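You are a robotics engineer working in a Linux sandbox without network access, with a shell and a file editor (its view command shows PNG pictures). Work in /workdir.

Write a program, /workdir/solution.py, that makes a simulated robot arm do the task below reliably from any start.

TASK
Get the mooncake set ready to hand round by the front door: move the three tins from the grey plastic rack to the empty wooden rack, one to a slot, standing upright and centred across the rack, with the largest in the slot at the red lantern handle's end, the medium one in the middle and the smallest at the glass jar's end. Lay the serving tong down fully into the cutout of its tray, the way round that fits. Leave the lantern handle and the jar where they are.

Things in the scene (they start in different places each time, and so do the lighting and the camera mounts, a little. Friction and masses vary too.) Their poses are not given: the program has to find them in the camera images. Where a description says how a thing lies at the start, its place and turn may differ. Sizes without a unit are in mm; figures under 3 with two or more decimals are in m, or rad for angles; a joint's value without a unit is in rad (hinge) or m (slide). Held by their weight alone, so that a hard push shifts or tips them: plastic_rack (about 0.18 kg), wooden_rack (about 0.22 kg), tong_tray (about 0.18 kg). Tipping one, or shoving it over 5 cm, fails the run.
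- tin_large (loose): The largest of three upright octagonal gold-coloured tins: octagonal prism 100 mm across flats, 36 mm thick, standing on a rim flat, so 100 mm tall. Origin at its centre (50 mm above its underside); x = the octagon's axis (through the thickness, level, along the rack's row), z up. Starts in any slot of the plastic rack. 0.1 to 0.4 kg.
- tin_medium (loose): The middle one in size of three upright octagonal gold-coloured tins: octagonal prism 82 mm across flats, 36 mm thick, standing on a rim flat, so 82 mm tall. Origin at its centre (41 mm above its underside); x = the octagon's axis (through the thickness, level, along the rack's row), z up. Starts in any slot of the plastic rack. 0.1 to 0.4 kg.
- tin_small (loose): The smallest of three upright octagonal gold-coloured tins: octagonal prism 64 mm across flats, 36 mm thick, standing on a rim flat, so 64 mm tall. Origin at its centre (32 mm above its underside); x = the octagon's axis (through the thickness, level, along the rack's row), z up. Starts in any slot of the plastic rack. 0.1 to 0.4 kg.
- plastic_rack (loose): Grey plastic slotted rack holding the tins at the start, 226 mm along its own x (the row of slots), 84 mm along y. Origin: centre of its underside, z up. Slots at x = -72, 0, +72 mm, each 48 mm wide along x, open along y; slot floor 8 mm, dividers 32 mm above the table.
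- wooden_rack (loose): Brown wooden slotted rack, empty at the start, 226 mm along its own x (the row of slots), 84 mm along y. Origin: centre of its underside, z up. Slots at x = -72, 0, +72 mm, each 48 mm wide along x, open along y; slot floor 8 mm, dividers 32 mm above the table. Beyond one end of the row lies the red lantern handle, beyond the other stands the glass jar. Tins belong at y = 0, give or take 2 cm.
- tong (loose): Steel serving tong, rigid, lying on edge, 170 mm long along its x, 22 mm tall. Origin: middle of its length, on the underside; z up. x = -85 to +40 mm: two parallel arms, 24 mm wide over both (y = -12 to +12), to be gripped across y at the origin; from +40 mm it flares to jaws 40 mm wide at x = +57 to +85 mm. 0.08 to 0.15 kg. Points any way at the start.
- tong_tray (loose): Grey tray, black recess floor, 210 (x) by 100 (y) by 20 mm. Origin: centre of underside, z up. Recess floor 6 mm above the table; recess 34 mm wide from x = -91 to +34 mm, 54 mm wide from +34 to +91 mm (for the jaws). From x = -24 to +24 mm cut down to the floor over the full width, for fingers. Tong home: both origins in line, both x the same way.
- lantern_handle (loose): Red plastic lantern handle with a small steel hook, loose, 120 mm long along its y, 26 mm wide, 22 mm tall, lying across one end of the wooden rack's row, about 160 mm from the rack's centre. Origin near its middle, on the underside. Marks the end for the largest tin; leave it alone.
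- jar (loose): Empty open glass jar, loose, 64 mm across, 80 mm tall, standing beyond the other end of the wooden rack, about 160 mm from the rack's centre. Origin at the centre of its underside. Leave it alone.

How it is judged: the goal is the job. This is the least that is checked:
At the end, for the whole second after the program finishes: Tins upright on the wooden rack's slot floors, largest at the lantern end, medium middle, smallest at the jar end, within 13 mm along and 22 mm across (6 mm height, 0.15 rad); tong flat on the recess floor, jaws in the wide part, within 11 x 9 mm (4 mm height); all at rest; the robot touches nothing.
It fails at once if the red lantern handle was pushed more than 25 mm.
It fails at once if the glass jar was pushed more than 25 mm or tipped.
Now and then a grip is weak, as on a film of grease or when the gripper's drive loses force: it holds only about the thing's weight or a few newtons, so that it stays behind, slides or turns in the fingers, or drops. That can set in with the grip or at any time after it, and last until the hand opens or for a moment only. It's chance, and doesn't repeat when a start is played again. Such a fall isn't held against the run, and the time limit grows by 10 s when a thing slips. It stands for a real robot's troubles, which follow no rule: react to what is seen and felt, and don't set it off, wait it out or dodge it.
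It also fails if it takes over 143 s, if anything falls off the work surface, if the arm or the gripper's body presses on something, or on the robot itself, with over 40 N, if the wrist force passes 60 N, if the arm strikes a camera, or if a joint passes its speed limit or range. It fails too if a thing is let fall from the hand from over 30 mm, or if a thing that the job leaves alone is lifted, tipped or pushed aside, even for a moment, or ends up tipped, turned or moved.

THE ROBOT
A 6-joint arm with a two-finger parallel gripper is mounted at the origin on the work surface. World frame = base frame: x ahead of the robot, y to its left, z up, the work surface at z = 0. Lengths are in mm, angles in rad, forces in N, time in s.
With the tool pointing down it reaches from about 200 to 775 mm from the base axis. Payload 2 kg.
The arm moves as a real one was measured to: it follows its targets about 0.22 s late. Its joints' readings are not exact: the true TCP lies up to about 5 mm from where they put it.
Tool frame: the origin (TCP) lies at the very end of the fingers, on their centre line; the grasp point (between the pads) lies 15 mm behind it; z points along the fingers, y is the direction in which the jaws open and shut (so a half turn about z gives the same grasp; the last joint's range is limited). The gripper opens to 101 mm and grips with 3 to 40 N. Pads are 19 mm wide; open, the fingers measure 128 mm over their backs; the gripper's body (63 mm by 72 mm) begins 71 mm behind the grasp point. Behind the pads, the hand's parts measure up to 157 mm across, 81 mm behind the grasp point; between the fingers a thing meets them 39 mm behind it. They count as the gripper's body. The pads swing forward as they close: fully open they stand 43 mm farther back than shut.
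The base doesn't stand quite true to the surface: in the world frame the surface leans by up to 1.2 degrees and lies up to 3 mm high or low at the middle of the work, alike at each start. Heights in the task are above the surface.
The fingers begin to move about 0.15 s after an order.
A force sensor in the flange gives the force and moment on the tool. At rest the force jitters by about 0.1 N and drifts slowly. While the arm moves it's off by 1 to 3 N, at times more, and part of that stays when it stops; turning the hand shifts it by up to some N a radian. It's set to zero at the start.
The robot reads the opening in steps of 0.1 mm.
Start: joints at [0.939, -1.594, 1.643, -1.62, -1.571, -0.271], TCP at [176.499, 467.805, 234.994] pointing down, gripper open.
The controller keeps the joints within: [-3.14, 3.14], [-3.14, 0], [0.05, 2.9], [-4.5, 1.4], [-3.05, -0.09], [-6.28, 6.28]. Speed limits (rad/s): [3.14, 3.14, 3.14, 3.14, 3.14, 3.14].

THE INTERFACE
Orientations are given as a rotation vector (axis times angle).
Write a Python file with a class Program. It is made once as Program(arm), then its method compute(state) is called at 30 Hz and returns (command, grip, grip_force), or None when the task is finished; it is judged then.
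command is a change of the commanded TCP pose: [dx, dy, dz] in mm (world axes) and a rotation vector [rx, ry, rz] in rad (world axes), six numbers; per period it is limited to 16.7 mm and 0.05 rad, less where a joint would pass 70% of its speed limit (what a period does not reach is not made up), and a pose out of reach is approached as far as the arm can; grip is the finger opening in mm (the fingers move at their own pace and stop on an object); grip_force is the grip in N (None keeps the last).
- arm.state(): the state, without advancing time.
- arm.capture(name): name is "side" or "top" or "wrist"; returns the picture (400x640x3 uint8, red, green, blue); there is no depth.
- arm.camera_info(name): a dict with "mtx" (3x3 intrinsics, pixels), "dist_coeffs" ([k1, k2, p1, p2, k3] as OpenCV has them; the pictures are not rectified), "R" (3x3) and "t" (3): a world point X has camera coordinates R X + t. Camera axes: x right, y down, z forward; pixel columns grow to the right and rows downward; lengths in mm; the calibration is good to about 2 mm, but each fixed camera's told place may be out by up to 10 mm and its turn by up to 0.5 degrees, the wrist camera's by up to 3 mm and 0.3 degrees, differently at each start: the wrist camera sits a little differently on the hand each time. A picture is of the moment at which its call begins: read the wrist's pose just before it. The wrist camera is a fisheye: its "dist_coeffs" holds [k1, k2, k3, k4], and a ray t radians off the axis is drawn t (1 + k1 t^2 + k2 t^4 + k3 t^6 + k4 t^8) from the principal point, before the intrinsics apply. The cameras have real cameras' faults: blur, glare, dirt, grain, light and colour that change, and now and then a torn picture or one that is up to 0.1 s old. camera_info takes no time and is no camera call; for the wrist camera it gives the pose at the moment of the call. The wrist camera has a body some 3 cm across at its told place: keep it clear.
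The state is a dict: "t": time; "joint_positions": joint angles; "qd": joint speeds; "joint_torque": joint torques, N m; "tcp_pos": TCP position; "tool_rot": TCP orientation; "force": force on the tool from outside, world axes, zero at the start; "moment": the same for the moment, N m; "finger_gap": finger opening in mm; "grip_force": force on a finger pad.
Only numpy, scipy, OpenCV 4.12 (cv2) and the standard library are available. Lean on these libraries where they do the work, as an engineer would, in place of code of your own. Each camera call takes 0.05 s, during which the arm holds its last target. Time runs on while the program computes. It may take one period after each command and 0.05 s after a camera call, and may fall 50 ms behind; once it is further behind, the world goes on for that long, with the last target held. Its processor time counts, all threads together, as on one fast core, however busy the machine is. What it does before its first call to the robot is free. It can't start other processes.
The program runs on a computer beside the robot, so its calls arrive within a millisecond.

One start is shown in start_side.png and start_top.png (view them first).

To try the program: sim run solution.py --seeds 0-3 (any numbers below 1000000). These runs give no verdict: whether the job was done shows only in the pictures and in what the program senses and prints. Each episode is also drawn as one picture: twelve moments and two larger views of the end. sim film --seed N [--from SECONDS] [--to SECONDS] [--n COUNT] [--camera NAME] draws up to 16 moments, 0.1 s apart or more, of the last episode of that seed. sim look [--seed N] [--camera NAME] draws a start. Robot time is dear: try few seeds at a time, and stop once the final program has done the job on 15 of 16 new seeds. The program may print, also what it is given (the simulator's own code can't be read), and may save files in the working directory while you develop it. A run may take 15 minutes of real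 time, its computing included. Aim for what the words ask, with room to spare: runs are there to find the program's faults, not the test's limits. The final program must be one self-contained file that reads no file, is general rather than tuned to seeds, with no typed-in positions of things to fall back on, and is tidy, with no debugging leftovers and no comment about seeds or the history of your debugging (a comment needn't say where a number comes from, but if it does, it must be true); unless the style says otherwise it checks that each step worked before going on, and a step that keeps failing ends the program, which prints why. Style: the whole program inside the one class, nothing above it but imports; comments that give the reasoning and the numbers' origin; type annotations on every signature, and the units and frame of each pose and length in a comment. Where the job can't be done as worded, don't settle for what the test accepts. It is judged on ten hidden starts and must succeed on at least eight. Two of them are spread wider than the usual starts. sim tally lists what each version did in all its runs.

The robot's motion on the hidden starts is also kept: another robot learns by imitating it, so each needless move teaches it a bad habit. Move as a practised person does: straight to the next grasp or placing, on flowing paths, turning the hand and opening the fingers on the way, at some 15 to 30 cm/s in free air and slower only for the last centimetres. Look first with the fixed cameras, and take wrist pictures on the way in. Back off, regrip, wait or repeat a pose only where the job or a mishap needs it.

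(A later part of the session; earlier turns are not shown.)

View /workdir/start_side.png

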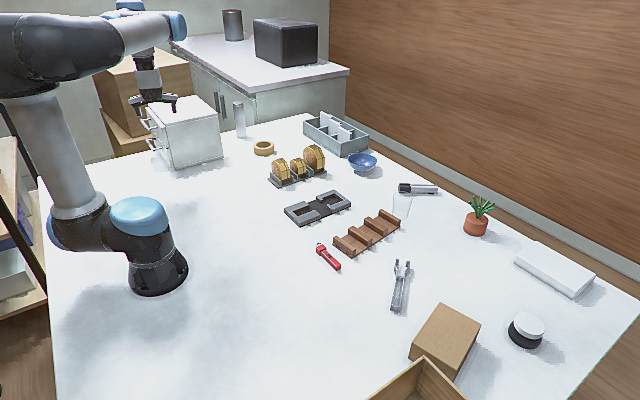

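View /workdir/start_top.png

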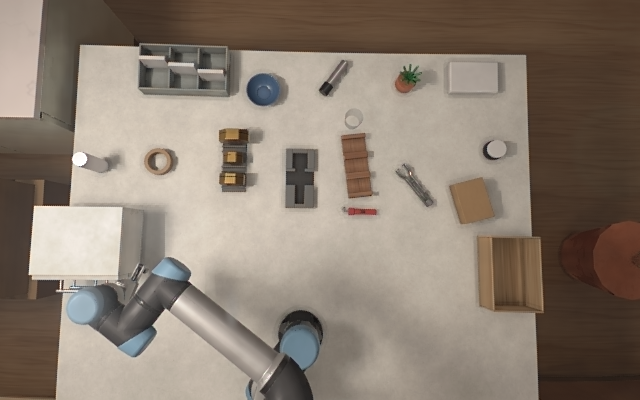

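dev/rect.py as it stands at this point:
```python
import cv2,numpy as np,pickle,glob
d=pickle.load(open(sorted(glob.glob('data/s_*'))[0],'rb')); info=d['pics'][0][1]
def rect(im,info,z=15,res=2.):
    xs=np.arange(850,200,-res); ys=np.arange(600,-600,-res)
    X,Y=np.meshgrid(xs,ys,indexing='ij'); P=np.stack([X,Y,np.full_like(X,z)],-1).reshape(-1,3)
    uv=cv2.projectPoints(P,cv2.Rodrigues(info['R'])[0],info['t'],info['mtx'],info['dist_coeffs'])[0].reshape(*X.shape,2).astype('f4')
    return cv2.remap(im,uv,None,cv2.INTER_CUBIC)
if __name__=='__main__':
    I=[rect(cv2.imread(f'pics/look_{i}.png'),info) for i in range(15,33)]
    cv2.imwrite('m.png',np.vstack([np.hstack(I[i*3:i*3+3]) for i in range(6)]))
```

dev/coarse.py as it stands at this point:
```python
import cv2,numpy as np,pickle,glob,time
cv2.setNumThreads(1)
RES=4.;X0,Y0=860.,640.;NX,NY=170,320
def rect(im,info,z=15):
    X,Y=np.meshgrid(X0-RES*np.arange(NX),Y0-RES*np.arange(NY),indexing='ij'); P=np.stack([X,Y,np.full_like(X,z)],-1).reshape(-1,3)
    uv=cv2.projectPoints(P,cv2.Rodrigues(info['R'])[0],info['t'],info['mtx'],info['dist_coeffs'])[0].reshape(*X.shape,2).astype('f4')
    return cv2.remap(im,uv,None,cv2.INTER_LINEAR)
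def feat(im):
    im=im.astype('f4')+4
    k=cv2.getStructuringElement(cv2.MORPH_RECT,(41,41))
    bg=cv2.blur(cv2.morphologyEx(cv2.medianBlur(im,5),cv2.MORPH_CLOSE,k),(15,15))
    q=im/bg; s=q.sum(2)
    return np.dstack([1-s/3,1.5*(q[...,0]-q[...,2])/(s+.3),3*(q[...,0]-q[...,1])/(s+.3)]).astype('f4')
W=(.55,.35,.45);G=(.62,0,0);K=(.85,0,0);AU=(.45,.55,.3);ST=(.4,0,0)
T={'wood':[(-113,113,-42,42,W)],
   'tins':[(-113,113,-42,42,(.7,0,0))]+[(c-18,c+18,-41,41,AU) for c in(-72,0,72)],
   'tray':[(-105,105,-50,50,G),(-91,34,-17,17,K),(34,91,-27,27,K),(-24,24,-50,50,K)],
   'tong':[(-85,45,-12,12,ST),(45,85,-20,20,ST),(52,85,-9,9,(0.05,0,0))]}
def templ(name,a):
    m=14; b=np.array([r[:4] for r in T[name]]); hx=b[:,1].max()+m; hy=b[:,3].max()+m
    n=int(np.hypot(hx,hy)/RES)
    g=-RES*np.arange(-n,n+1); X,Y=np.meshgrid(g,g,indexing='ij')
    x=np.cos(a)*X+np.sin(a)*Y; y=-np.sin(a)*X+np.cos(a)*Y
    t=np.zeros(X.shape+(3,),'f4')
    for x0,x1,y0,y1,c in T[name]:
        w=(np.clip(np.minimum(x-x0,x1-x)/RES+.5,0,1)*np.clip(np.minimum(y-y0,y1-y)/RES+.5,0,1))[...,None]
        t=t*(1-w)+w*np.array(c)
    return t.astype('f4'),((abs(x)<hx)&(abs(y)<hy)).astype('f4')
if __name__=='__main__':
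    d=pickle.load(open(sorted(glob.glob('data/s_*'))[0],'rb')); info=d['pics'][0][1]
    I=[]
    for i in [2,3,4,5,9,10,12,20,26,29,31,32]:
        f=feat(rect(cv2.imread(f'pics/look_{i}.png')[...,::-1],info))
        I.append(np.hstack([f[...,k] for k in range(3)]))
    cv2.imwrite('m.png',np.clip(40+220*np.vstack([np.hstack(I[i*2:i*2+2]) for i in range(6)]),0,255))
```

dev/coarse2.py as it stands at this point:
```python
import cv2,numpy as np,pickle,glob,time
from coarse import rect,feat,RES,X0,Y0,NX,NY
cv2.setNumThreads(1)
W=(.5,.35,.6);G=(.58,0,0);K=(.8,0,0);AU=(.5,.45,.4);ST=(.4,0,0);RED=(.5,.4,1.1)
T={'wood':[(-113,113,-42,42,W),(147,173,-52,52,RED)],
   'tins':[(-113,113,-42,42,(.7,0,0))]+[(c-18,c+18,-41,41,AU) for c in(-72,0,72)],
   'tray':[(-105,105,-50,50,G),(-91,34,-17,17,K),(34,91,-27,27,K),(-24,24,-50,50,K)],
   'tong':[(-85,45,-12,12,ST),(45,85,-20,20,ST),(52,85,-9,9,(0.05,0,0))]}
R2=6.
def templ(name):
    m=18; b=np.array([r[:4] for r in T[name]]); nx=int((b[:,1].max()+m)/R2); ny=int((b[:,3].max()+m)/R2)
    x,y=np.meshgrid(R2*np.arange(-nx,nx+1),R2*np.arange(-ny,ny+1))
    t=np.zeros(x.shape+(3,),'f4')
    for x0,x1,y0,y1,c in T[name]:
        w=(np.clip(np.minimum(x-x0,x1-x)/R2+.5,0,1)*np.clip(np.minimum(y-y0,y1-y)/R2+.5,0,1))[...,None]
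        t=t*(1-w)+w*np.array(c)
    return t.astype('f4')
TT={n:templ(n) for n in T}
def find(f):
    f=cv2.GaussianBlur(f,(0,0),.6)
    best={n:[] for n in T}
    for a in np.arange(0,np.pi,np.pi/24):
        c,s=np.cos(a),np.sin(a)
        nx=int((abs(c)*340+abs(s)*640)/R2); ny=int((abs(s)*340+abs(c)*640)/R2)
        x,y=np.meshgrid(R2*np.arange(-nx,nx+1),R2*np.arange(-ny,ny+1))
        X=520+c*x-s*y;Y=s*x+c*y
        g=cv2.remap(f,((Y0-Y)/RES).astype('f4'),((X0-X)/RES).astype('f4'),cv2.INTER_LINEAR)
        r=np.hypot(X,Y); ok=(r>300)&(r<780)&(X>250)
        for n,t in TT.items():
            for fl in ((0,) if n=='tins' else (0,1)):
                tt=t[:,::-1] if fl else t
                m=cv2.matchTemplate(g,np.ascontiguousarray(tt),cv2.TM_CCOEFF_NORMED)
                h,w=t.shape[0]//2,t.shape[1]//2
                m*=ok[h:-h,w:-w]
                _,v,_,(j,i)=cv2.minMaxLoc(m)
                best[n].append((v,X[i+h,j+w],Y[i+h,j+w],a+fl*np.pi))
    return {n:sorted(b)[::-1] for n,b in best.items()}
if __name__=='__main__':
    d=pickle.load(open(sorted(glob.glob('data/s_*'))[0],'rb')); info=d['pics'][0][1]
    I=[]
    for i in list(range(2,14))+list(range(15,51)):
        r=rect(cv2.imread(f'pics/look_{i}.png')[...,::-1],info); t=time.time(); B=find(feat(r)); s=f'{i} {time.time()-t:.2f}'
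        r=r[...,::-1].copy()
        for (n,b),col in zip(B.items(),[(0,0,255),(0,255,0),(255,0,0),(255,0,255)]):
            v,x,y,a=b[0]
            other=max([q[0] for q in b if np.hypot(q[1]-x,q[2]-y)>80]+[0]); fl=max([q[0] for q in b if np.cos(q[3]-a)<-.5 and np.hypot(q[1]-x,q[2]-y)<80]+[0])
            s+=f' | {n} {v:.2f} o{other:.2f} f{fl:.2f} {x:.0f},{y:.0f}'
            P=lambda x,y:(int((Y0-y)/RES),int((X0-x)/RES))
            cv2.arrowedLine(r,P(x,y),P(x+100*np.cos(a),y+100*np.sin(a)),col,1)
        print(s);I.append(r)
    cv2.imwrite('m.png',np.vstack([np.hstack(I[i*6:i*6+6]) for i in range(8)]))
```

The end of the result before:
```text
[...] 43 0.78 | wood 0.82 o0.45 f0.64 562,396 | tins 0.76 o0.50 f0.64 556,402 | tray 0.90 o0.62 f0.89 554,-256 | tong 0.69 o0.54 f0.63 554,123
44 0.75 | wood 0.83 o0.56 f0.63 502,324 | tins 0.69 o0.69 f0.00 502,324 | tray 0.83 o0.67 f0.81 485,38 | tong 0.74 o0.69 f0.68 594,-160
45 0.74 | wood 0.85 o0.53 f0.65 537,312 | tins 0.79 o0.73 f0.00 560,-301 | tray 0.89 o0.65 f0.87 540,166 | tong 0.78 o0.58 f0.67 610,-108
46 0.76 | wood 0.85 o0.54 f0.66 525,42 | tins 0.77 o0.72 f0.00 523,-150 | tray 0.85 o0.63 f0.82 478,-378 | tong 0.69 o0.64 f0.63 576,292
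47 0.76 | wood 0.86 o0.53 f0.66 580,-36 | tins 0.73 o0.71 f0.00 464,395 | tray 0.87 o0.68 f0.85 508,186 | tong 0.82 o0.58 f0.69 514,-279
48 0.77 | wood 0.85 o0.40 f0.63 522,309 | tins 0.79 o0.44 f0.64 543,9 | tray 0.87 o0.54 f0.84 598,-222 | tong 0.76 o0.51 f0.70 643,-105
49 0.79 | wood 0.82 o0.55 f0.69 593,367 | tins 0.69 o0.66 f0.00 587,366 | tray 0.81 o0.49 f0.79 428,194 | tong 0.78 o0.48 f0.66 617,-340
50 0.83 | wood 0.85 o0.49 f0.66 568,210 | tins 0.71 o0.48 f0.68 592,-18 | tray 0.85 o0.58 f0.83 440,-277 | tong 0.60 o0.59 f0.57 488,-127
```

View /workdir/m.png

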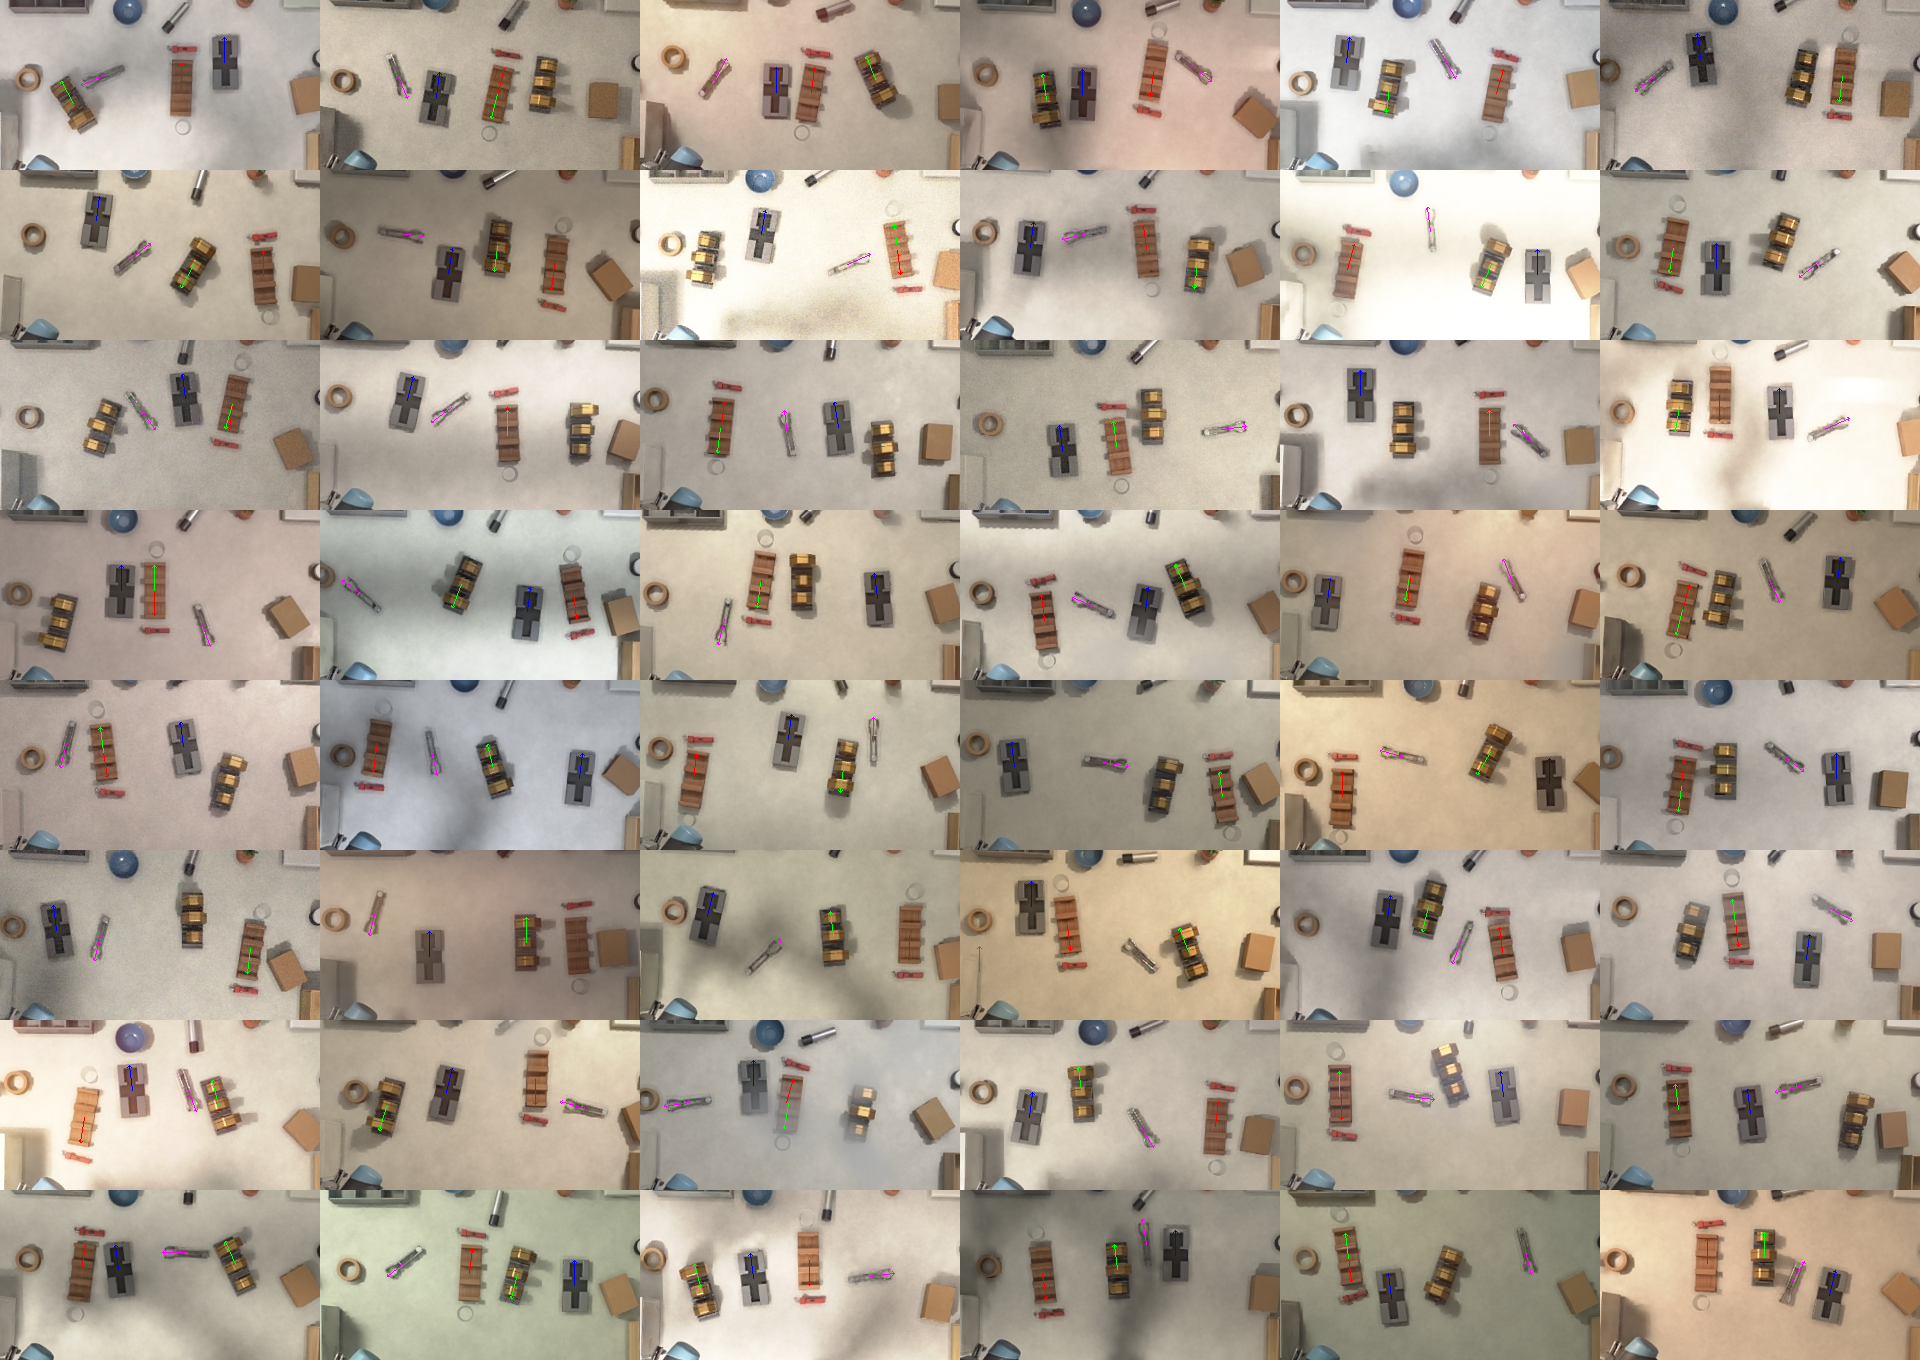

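```bash
cd /workdir; cat > dev/mk.py <<'E'
import re,sys
a=open('dev/coarse.py').read().split("W=(.55")[0]
b=open('dev/coarse2.py').read().split("if __name__")[0].replace("from coarse import rect,feat,RES,X0,Y0,NX,NY","")
open('dev/survey_run.py','w').write(a+b+open('dev/survey.py').read())
E
cat > dev/survey.py <<'E'
from scipy.spatial.transform import Rotation as Ro
TOUCH=True
class Program:
    def __init__(s,arm):
        s.arm=arm; s.st=arm.state(); s.p=np.array(s.st['tcp_pos']); M=Ro.from_rotvec(s.st['tool_rot']).as_matrix(); s.yaw=np.arctan2(M[1,0],M[0,0])
        s.g=101; s.log=[]; s.pics=[]; s.gen=s.run(); s.tag=''
    def snap(s,n='wrist'):
        st=s.arm.state(); i=s.arm.camera_info(n); im=s.arm.capture(n); s.pics.append((s.tag,n,i,im,st)); return im,i
    def compute(s,st):
        s.st=st; s.log.append((s.tag,st,s.p.copy(),s.yaw,s.g))
        c=next(s.gen,None)
        if c is None:
            pickle.dump(dict(log=s.log,pics=s.pics,B=s.B),open(f'/workdir/data/v_{time.time():.0f}.pkl','wb')); return None
        s.p+=c[:3]; s.yaw+=c[5]
        return c,s.g,20
    def wait(s,t):
        for _ in range(int(t*30)): yield np.zeros(6)
    def go(s,p,yaw=None,v=250,pics=0):
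        d=np.array(p)-s.p; dy=0 if yaw is None else yaw-s.yaw
        n=int(30*max(np.linalg.norm(d)/v*1.57,abs(dy)/1.1*1.57,.4))
        u=np.diff(.5-.5*np.cos(np.linspace(0,np.pi,n+1)))
        for i,k in enumerate(u):
            if pics and i%pics==pics-1: s.snap()
            yield np.r_[d*k,0,0,dy*k]
    def touch(s,x,y,gap,z0=50,zs=12):
        s.g=gap; s.tag='totouch'
        yield from s.go([x,y,z0]); yield from s.go([x,y,zs]); yield from s.wait(.5)
        f0=s.st['force'][2]; s.tag='touch'
        while s.st['force'][2]-f0<2.5 and s.p[2]>-45: yield np.array([0,0,-.25,0,0,0])
        print('touch',x,y,s.st['finger_gap'],s.st['tcp_pos'].round(2),s.st['force'][2]-f0); s.zt=s.st['tcp_pos'][2]
        s.tag='touched'
        yield from s.go([x,y,s.p[2]+8])
    def run(s):
        im,i=s.snap('top'); s.snap('side'); f=feat(rect(im,i)); B=find(f); s.B={}
        for n in ['wood','tray','tins','tong']:
            s.B[n]=next(q for q in B[n] if all(np.hypot(q[1]-o[1],q[2]-o[2])>70 for o in s.B.values()))
        print(s.B)
        for n in sorted(s.B,key=lambda n:-s.B[n][2]):
            v,x,y,a=s.B[n]; a+=np.pi/2*(n in('wood','tins')); a=s.yaw+(a-s.yaw+np.pi/2)%np.pi-np.pi/2
            s.g=56; s.tag=n+'_in'
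            yield from s.go([x,y,190],a,pics=12); yield from s.wait(.5); s.tag=n; s.snap()
            for z in ([135] if n=='tins' else [110,55]):
                s.tag=n+'_down'; yield from s.go([x,y,z],pics=8); yield from s.wait(.5); s.tag=n; s.snap()
            yield from s.go([x,y,170])
        if TOUCH:
            free=cv2.dilate((f[...,0]>.2).astype('u1'),cv2.getStructuringElement(cv2.MORPH_ELLIPSE,(35,35)))==0
            I,J=np.nonzero(free); X=X0-RES*I; Y=Y0-RES*J; ok=np.hypot(X,Y)<740; X,Y=X[ok],Y[ok]
            for k,(x,y) in enumerate([(330,-300),(650,-300),(700,100),(560,400),(330,250),(330,0)]):
                j=np.argmin(np.hypot(X-x,Y-y)); x,y=X[j],Y[j]; s.g=0
                yield from s.go([x,y,170],np.pi/2)
                yield from s.touch(x,y,0,zs=10)
                if k<5: yield from s.go([x,y,170])
            z=s.zt; s.tag='gap'; s.snap()
            for g in [24,36,56,80]:
                yield from s.touch(x,y,g,z0=z+6,zs=s.zt+2); s.tag='gap'; s.snap(); s.snap('side')
E
python3 dev/mk.py; sim run dev/survey_run.py --seeds 0
```

```text
seed 0: ran (70.88 s, 0.65 s of it while the program computed)
  peaks (forces smoothed over 0.04 s; joint_speed as a share of its limit): {'wrist_N': 40.02, 'joint_speed': 0.4}
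  printed:
    {'wood': (0.8258836269378662, np.float64(581.3363420774739), np.float64(407.4921510171148), np.float64(3.2724923474893677)), 'tray': (0.8490525484085083, np.float64(672.3488373999991), np.float64(58.56476537021777), np.float64(6.021385919380437)), 'tins': (0.7404006123542786, np.float64(509.0090335642037), np.float64(-261.7158739106346), np.float64(2.748893571891069)), 'tong': (0.7184315323829651, np.float64(448.10057530917175), np.float64(-48.150521587288324), np.float64(1.1780972450961724))}
    touch 332.0 -300.0 0.0 [ 332.01 -300.01    1.83] 6.665209608063102
    touch 692.0 -260.0 0.0 [ 692.04 -260.     -1.09] 4.805782775032249
    touch 712.0 176.0 0.0 [712.02 176.01   4.85] 5.437340706986055
    touch 596.0 284.0 0.0 [596.03 284.02   7.61] 6.15491118621814
    touch 332.0 252.0 0.0 [332.04 252.02   9.61] 5.688673796760809
    touch 332.0 0.0 0.0 [3.32e+02 1.00e-02 5.56e+00] 4.432739780913899
    touch 332.0 0.0 24.029999999999998 [ 3.3209e+02 -2.0000e-02  3.4700e+00] 14.327772087298417
    touch 332.0 0.0 36.045 [ 3.3208e+02 -2.0000e-02  1.3700e+00] 14.221055327941455
    touch 332.0 0.0 56.025 [ 3.3204e+02 -2.0000e-02 -4.0200e+00] 10.503498182424062
    touch 332.0 0.0 80.055 [ 3.320e+02  1.000e-02 -1.521e+01] 5.1453952945731976
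seed 0 drawn, picture: /workdir/pics/film_3_0.png
1 run
```

```bash
cd /workdir; cat > dev/v1.py <<'E'
import pickle,glob,cv2,numpy as np
d=pickle.load(open(sorted(glob.glob('data/v_*'))[-1],'rb'))
I=[p[3][...,::-1] for p in d['pics'] if p[0] in('wood','tray','tins','tong')]+[p[3][...,::-1] for p in d['pics'] if p[0]=='gap' and p[1]=='wrist'][:1]
I=[cv2.resize(i[30:330,120:520],None,fx=1.6,fy=1.6,interpolation=cv2.INTER_CUBIC) for i in I]
cv2.imwrite('m.png',np.vstack([np.hstack(I[i*3:i*3+3]) for i in range(4)]))
L=d['log']
t=np.array([l[1]['t'] for l in L]);P=np.array([l[1]['tcp_pos'] for l in L]);C=np.array([l[2] for l in L]);F=np.array([l[1]['force'] for l in L])
k=[i for i,l in enumerate(L) if l[0]=='touched'][0]
for i in range(k-8,k+20): print(round(t[i],3),C[i,2].round(2),P[i,2].round(2),F[i].round(1))
for i in range(0,75): print(round(t[i],3),C[i].round(1),P[i].round(1),F[i].round(1),L[i][1]['finger_gap'])
E
python3 dev/v1.py
```

View /workdir/m.png

```text
28.567 2.0 3.56 [-2.8 -0.2  0.1]
28.6 1.75 3.3 [-2.6  0.3 -0.1]
28.633 1.5 3.06 [-2.6  0.3  0.2]
28.667 1.25 2.81 [-2.5  0.5  0.1]
28.7 1.0 2.56 [-2.7  0.5  0.4]
28.733 0.75 2.31 [-2.9  0.7  0.1]
28.767 0.5 2.06 [-3.   0.5  0.4]
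28.8 0.25 1.83 [-3.9  2.2  7.1]
28.833 0.39 1.73 [-6.5  6.5 16.8]
28.867 0.79 1.68 [-8.2  9.3 23.9]
28.9 1.42 1.66 [-9.4 10.5 28. ]
28.933 2.25 1.66 [-9.4 10.9 28. ]
28.967 3.21 1.69 [-8.5  9.4 23.9]
29.0 4.25 1.75 [-6.5  6.5 15.3]
29.033 5.29 1.88 [-4.5  2.6  4.2]
29.067 6.25 2.09 [-3.1  0.2  0.1]
29.1 7.08 2.52 [-3.1  0.1  0.2]
29.133 7.71 3.1 [-3.   0.1  0.3]
29.167 8.11 3.8 [-3.  -0.3 -0.1]
29.2 8.25 4.52 [-3.1 -0.2  0. ]
29.233 8.69 5.24 [-3.1 -0.2 -0.5]
29.267 10.02 5.89 [-2.9  0.1 -0.1]
29.3 12.21 6.48 [-3.2  0.1 -0.3]
29.333 15.24 7.12 [-3.   0.2  0.1]
29.367 19.09 7.92 [-3.1  0.1 -0.3]
29.4 23.7 9.05 [-3.4  0.  -0.7]
29.433 29.02 10.6 [-3.   0.1 -0.2]
29.467 35.01 12.68 [-2.9  0.6 -0.7]
0.0 [176.5 467.8 235. ] [176.5 467.8 235. ] [0. 0. 0.] 100.845
0.783 [176.7 467.8 235. ] [176.5 467.8 235. ] [-0.2  0.1 -0. ] 100.845
0.817 [177.2 467.7 234.9] [176.5 467.8 235. ] [-0.1 -0.2 -0. ] 100.845
0.85 [178.  467.6 234.8] [176.5 467.8 235. ] [-0.  -0.1  0.1] 100.845
0.883 [179.2 467.4 234.7] [176.6 467.8 235. ] [-0.3 -0.1  0.1] 100.845
0.917 [180.7 467.2 234.5] [176.8 467.8 235. ] [-0.1 -0.1 -0.1] 100.035
0.95 [182.5 466.9 234.3] [177.1 467.7 234.9] [-0.3 -0.4 -0. ] 98.145
0.983 [184.7 466.6 234.1] [177.7 467.6 234.9] [-0.2  0.1 -0.3] 95.85000000000001
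1.017 [187.2 466.2 233.8] [178.4 467.5 234.8] [-0.2  0.1 -0.3] 93.14999999999999
1.05 [190.  465.8 233.5] [179.4 467.4 234.7] [-0.6  0.2 -0.2] 90.045
1.083 [193.1 465.3 233.1] [180.7 467.2 234.6] [-0.9  0.3 -0.1] 86.67
1.117 [196.5 464.8 232.8] [182.3 467.  234.4] [-1.1  0.6 -0.5] 82.89
1.2 [200.3 464.3 232.3] [187.3 466.3 233.8] [ 0.3  0.8 -0.5] 71.82
1.233 [204.3 463.7 231.9] [189.3 466.  233.6] [-0.5 -0.1 -0.6] 66.82499999999999
1.267 [208.6 463.  231.4] [191.3 465.7 233.4] [-0.9  0.3  0. ] 61.56
1.3 [213.2 462.3 230.9] [193.6 465.3 233.1] [-1.7  0.1 -0.2] 56.835
1.333 [218.1 461.6 230.4] [196.2 465.  232.8] [-1.6  0.4 -0.2] 56.025
1.367 [223.3 460.8 229.8] [199.2 464.5 232.5] [-1.3  1.5 -0.6] 56.025
1.4 [228.7 460.  229.2] [202.5 464.1 232.1] [-1.   1.4 -0.5] 56.025
1.433 [234.3 459.2 228.6] [206.2 463.6 231.7] [-0.9 -0.3 -0.2] 56.025
1.467 [240.2 458.3 227.9] [210.2 463.  231.3] [-1.1  0.3 -0.2] 56.025
1.5 [246.4 457.4 227.2] [214.6 462.4 230.8] [-1.   1.2 -0.2] 56.025
1.533 [252.7 456.4 226.5] [219.3 461.7 230.3] [-2.1  0.7 -0.4] 56.025
1.567 [259.3 455.5 225.8] [224.2 461.  229.8] [-1.9  0.4 -0.2] 56.025
1.65 [266.  454.5 225. ] [237.5 459.1 228.3] [ 0.1  1.1 -0.1] 56.025
1.683 [273.  453.4 224.3] [242.3 458.4 227.7] [-1.3  0.2 -0.3] 56.025
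1.717 [280.1 452.4 223.5] [246.9 457.7 227.2] [-0.7  1.2 -0.5] 56.025
1.75 [287.4 451.3 222.7] [251.7 456.9 226.7] [-1.5  1.  -0.8] 56.025
1.783 [294.8 450.2 221.8] [256.8 456.2 226.1] [-2.9  0.7 -0. ] 56.025
1.817 [302.4 449.  221. ] [262.4 455.4 225.6] [-1.6  0.5 -0.7] 56.025
1.85 [310.1 447.9 220.1] [268.3 454.6 224.9] [-1.   0.2 -0.5] 56.025
1.883 [317.9 446.7 219.3] [274.5 453.7 224.2] [-1.4  0.1 -0.4] 56.025
1.917 [325.9 445.6 218.4] [281.1 452.8 223.5] [-0.9  0.4  0.2] 56.025
1.95 [333.9 444.4 217.5] [287.9 451.8 222.8] [-0.6  0.6 -0.7] 56.025
1.983 [342.  443.2 216.6] [295.  450.8 222. ] [-1.7 -0.  -0.3] 56.025
2.017 [350.1 441.9 215.7] [302.3 449.7 221.2] [-2.   0.4  0.1] 56.025
2.1 [358.3 440.7 214.8] [320.8 447.  219.2] [-1.3  0.1  0.3] 56.025
2.133 [366.5 439.5 213.9] [327.3 446.  218.4] [-1.6  0.6  0. ] 56.025
2.167 [374.8 438.3 213. ] [333.4 445.  217.6] [-2.5  0.4 -0.5] 56.025
2.2 [383. 437. 212.] [339.6 444.1 217. ] [-3.6  0.5 -0.1] 56.025
2.233 [391.3 435.8 211.1] [346.1 443.1 216.3] [-2.7  0.9  0.1] 56.025
2.267 [399.5 434.6 210.2] [352.9 442.1 215.6] [-2.9  0.7  0.5] 56.025
2.3 [407.7 433.4 209.3] [360.  441.1 214.8] [-2.7  1.3  0.4] 56.025
2.333 [415.9 432.1 208.4] [367.4 440.1 214.1] [-2.2  1.5 -0.3] 56.025
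2.367 [424.  430.9 207.5] [375.  439.  213.2] [-3.2  0.2 -0.7] 56.025
2.4 [432.  429.7 206.6] [382.7 437.9 212.4] [-2.5  0.4 -0.9] 56.025
2.433 [439.9 428.6 205.7] [390.5 436.7 211.5] [-2.4  0.6 -0.6] 56.025
2.467 [447.7 427.4 204.8] [398.4 435.5 210.7] [-2.6  0.6 -0. ] 56.025
2.55 [455.4 426.2 204. ] [417.8 432.6 208.5] [-1.7  0.1 -0.2] 56.025
2.583 [463.  425.1 203.1] [424.5 431.5 207.7] [-2.2  0.4 -0.2] 56.025
2.617 [470.4 424.  202.3] [430.7 430.5 206.9] [-2.9  0.3 -0.3] 56.025
2.65 [477.7 422.9 201.5] [436.9 429.6 206.3] [-3.   0.2 -0.4] 56.025
2.683 [484.9 421.9 200.7] [443.2 428.7 205.6] [-3.5 -0.1 -0.9] 56.025
2.717 [491.8 420.8 199.9] [449.7 427.7 204.9] [-3.2  1.7 -1.1] 56.025
2.75 [498.6 419.8 199.2] [456.3 426.7 204.2] [-3.   0.8 -0.8] 56.025
2.783 [505.1 418.8 198.5] [463.  425.7 203.5] [-2.3  0.4 -1.5] 56.025
2.817 [511.5 417.9 197.8] [469.8 424.7 202.7] [-3.1  0.5  0.2] 56.025
2.85 [517.6 417.  197.1] [476.6 423.7 202. ] [-3.1 -0.7  0.3] 56.025
2.883 [523.5 416.1 196.4] [483.3 422.7 201.3] [-3.1 -0.5  0.1] 56.025
2.917 [529.2 415.3 195.8] [490.  421.7 200.5] [-2.7  0.6 -0.4] 56.025
3.0 [534.6 414.5 195.2] [505.8 419.2 198.7] [-3.1 -1.3 -0. ] 56.025
3.033 [539.7 413.7 194.6] [511.1 418.4 198. ] [-2.5 -0.3  0.6] 56.025
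3.067 [544.6 413.  194.1] [515.9 417.6 197.4] [-3.5  0.3 -0. ] 56.025
3.1 [549.2 412.3 193.6] [520.5 416.9 196.9] [-3.3  0.8  0.2] 56.025
3.133 [553.5 411.6 193.1] [525.1 416.2 196.4] [-4.  -0.2 -0.2] 56.025
3.167 [557.6 411.  192.6] [529.8 415.5 195.9] [-4.   0.2 -0.7] 56.025
3.2 [561.3 410.5 192.2] [534.4 414.8 195.4] [-4.4 -0.3 -0.3] 56.025
3.233 [564.7 410.  191.8] [538.9 414.1 194.9] [-3.4 -0.4 -0.7] 56.025
3.267 [567.8 409.5 191.5] [543.3 413.4 194.4] [-3.8 -0.   0.5] 56.025
3.3 [570.6 409.1 191.2] [547.5 412.8 193.9] [-4.  -0.2 -0.8] 56.025
3.333 [573.1 408.7 190.9] [551.6 412.1 193.5] [-3.7 -0.2 -0.5] 56.025
3.367 [575.3 408.4 190.7] [555.4 411.6 193. ] [-4.1 -1.  -0.3] 56.025
3.45 [577.1 408.1 190.5] [563.8 410.2 192. ] [-4.1  0.   0.6] 56.025
3.483 [578.6 407.9 190.3] [566.5 409.8 191.7] [-4.   0.5 -0.2] 56.025
3.517 [579.8 407.7 190.2] [568.8 409.4 191.4] [-4.   0.3 -0.7] 56.025
```

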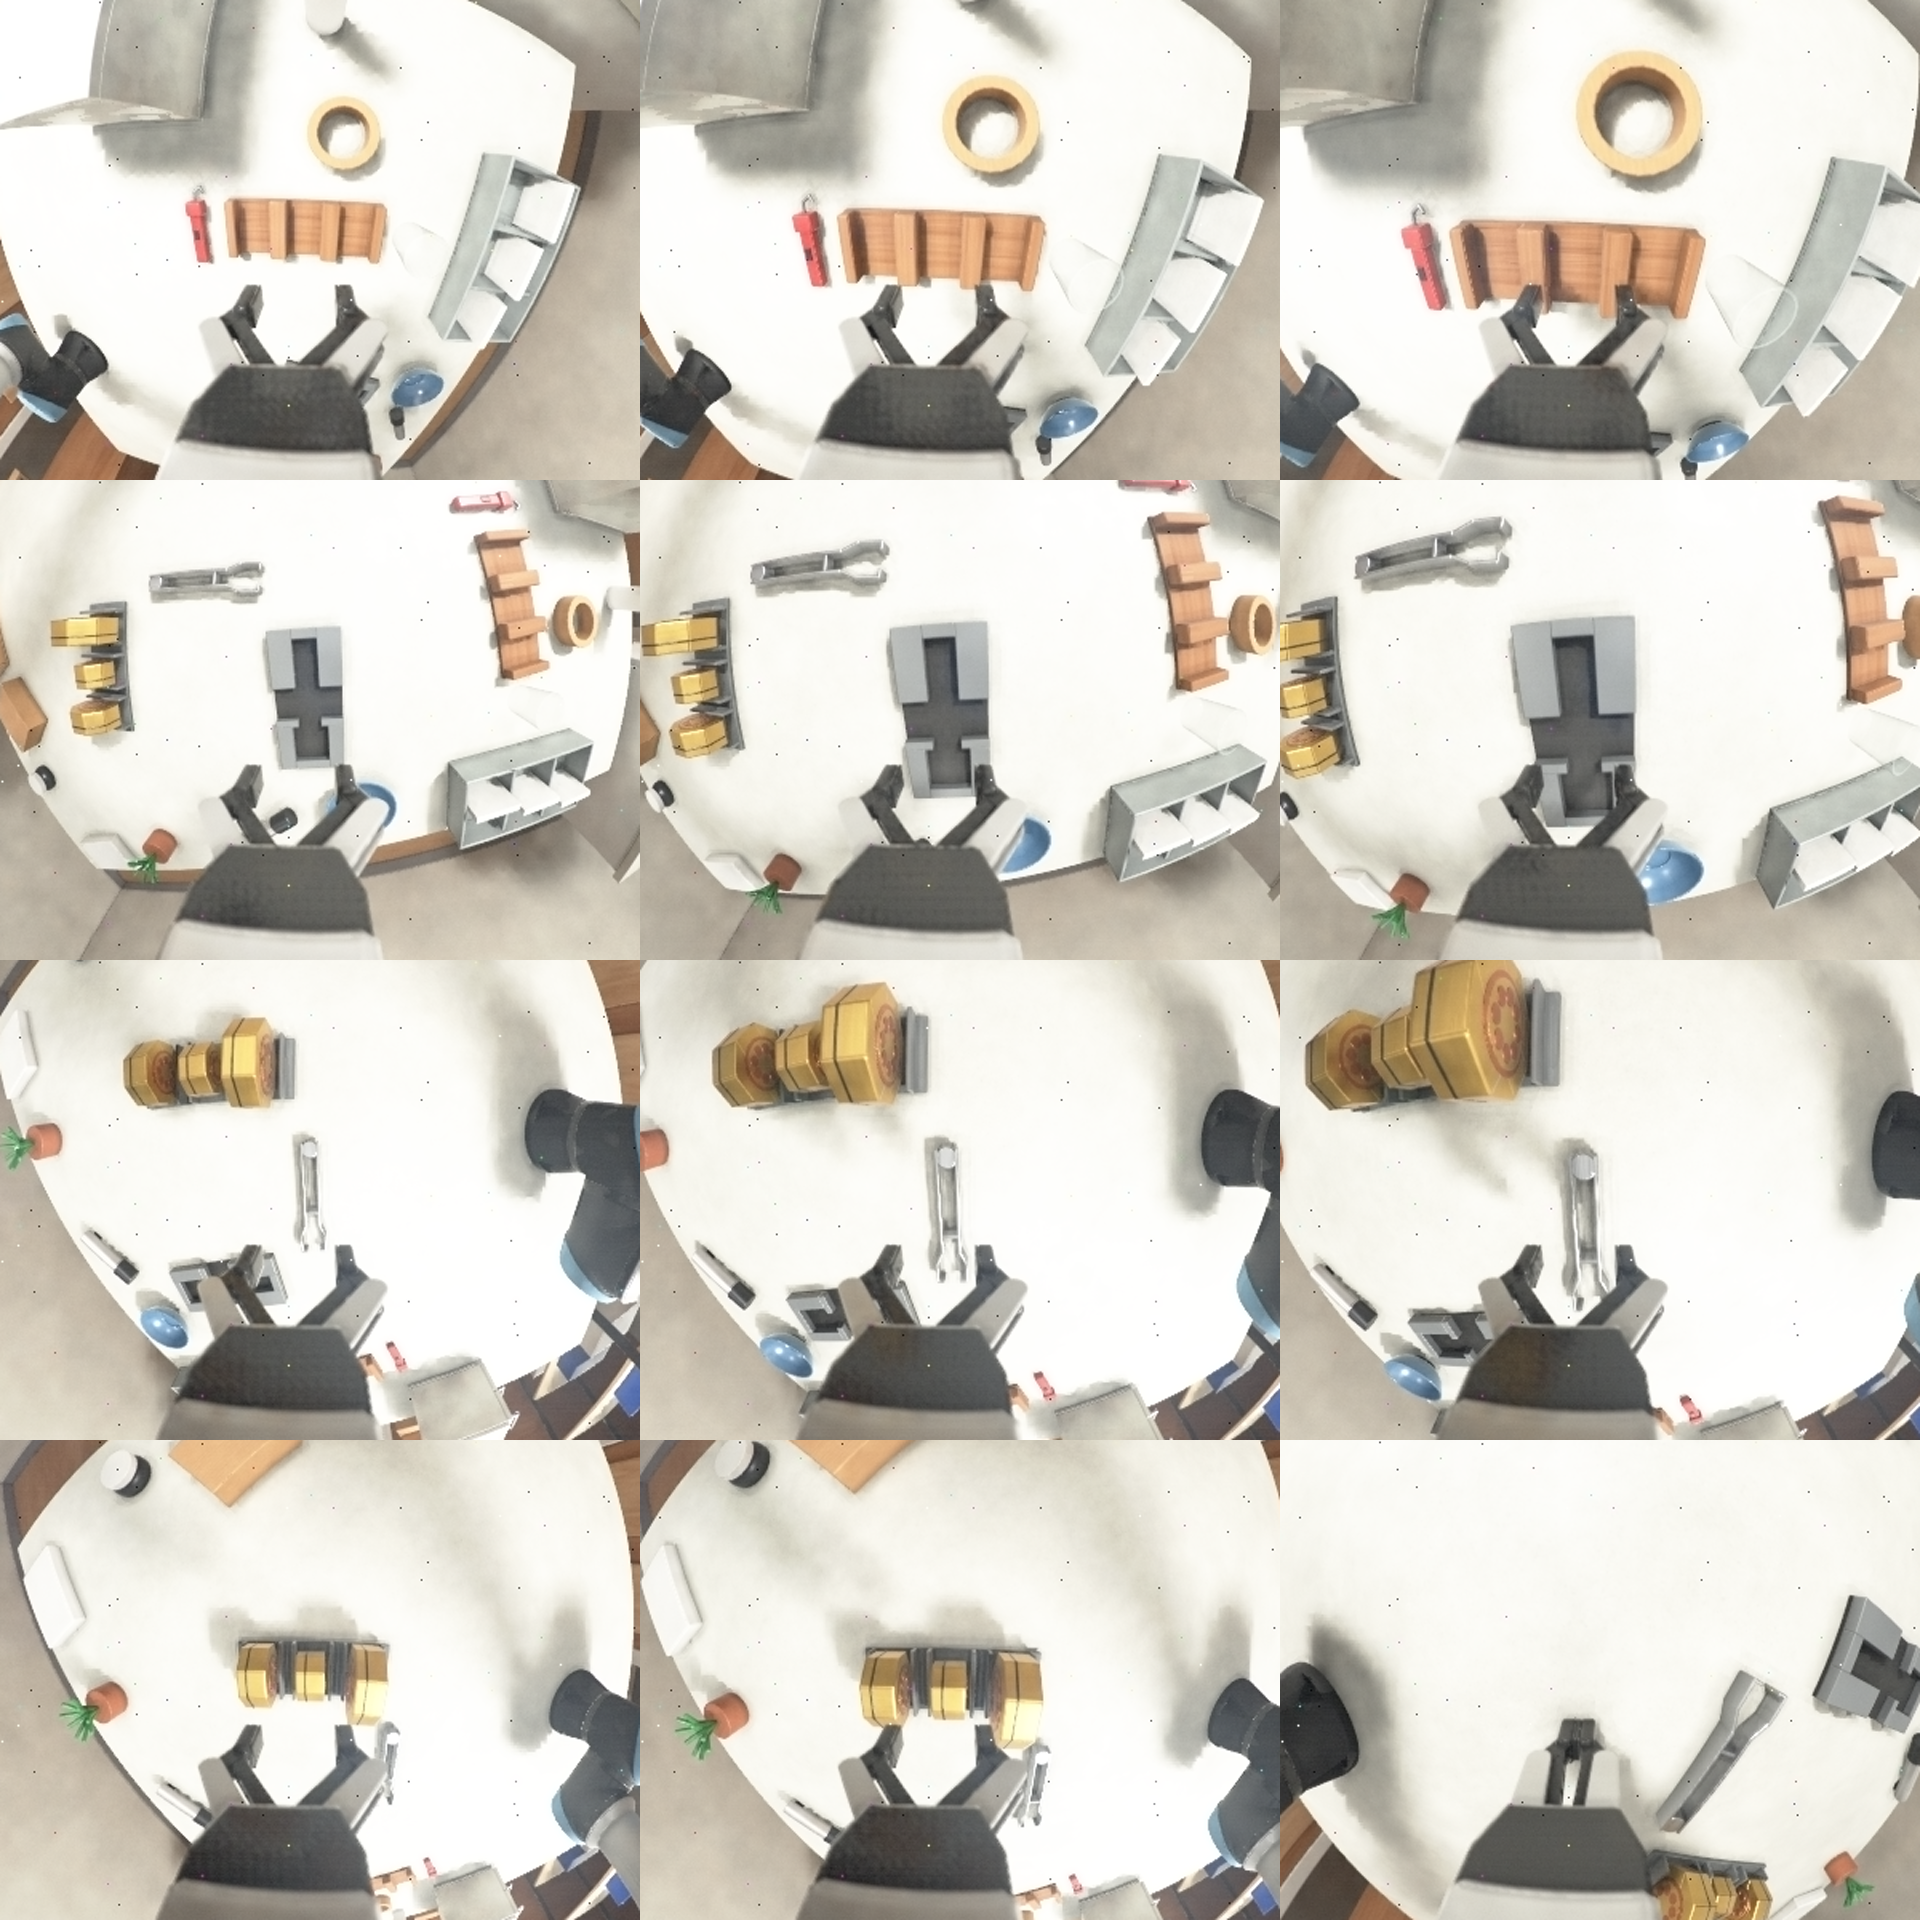

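```bash
cd /workdir; cat > dev/v2.py <<'E'
import pickle,glob,cv2,numpy as np
from scipy.spatial.transform import Rotation as Ro
d=pickle.load(open(sorted(glob.glob('data/v_*'))[0],'rb'))
def proj(P,i):
    return cv2.fisheye.projectPoints(P.reshape(-1,1,3).astype('f8'),cv2.Rodrigues(i['R'])[0],i['t'],i['mtx'],i['dist_coeffs'])[0].reshape(*P.shape[:-1],2).astype('f4')
def plane(p,o,ex,ey,hx,hy,k=3.5):
    a,b=np.meshgrid(np.arange(-hx,hx,1/k),np.arange(-hy,hy,1/k))
    im=cv2.remap(p[3][...,::-1],proj(np.array(o)+a[...,None]*np.array(ex)+b[...,None]*np.array(ey),p[2]),None,cv2.INTER_CUBIC)
    for x in range(-200,201,20):
        for y in range(-200,201,20): cv2.circle(im,(int((x+hx)*k),int((y+hy)*k)),2 if x and y else 3,(255,0,0),-1)
    return im
I=[]
tz=lambda x,y:8.9-.0097*x+.0141*y
for n,z in [('wood',32),('tins',32),('tong',22),('tray',20)]:
    p=[p for p in d['pics'] if p[0]==n][-1]; v,x,y,a=d['B'][n]
    I.append(plane(p,[x,y,z+tz(x,y)],[np.cos(a),np.sin(a),0],[np.sin(a),-np.cos(a),0],135,75))
G=[p for p in d['pics'] if p[0]=='gap' and p[1]=='wrist']
for p in (G[2],[p for p in d['pics'] if p[0]=='wood'][0]):
    R=Ro.from_rotvec(p[4]['tool_rot']).as_matrix()
    I.append(plane(p,p[4]['tcp_pos']+R@[9.5,0,-40],R[:,1],-R[:,2],67.5,37.5*2,7)[260:260+525])
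cv2.imwrite('m.png',np.vstack([np.hstack(I[i*2:i*2+2]) for i in range(3)]))
T=np.array([[332,-300,2.0],[692,-260,-.95],[712,176,5.0],[596,284,7.8],[332,252,9.8],[332,0,5.7]])
A=np.c_[np.ones(6),T[:,0]-500,T[:,1]];c=np.linalg.lstsq(A,T[:,2])[0];print(c,A@c-T[:,2])
p=G[0];R=Ro.from_rotvec(p[4]['tool_rot']).as_matrix();print(R.T@(-p[2]['R'].T@p[2]['t']-p[4]['tcp_pos']),p[2]['R']@R)
E
python3 dev/v2.py
```

View /workdir/m.png

```text
[ 4.52514814 -0.00921307  0.01422539] [-0.19467171  0.00763723  0.07564469 -0.11929691 -0.14225783  0.37294453]
[  96.29418343   18.73983294 -173.75121133] [[ 3.65161220e-05  9.99999722e-01  7.44534824e-04]
 [-9.07910485e-01  3.45235637e-04 -4.19163968e-01]
 [-4.19164109e-01 -6.60664730e-04  9.07910245e-01]]
```

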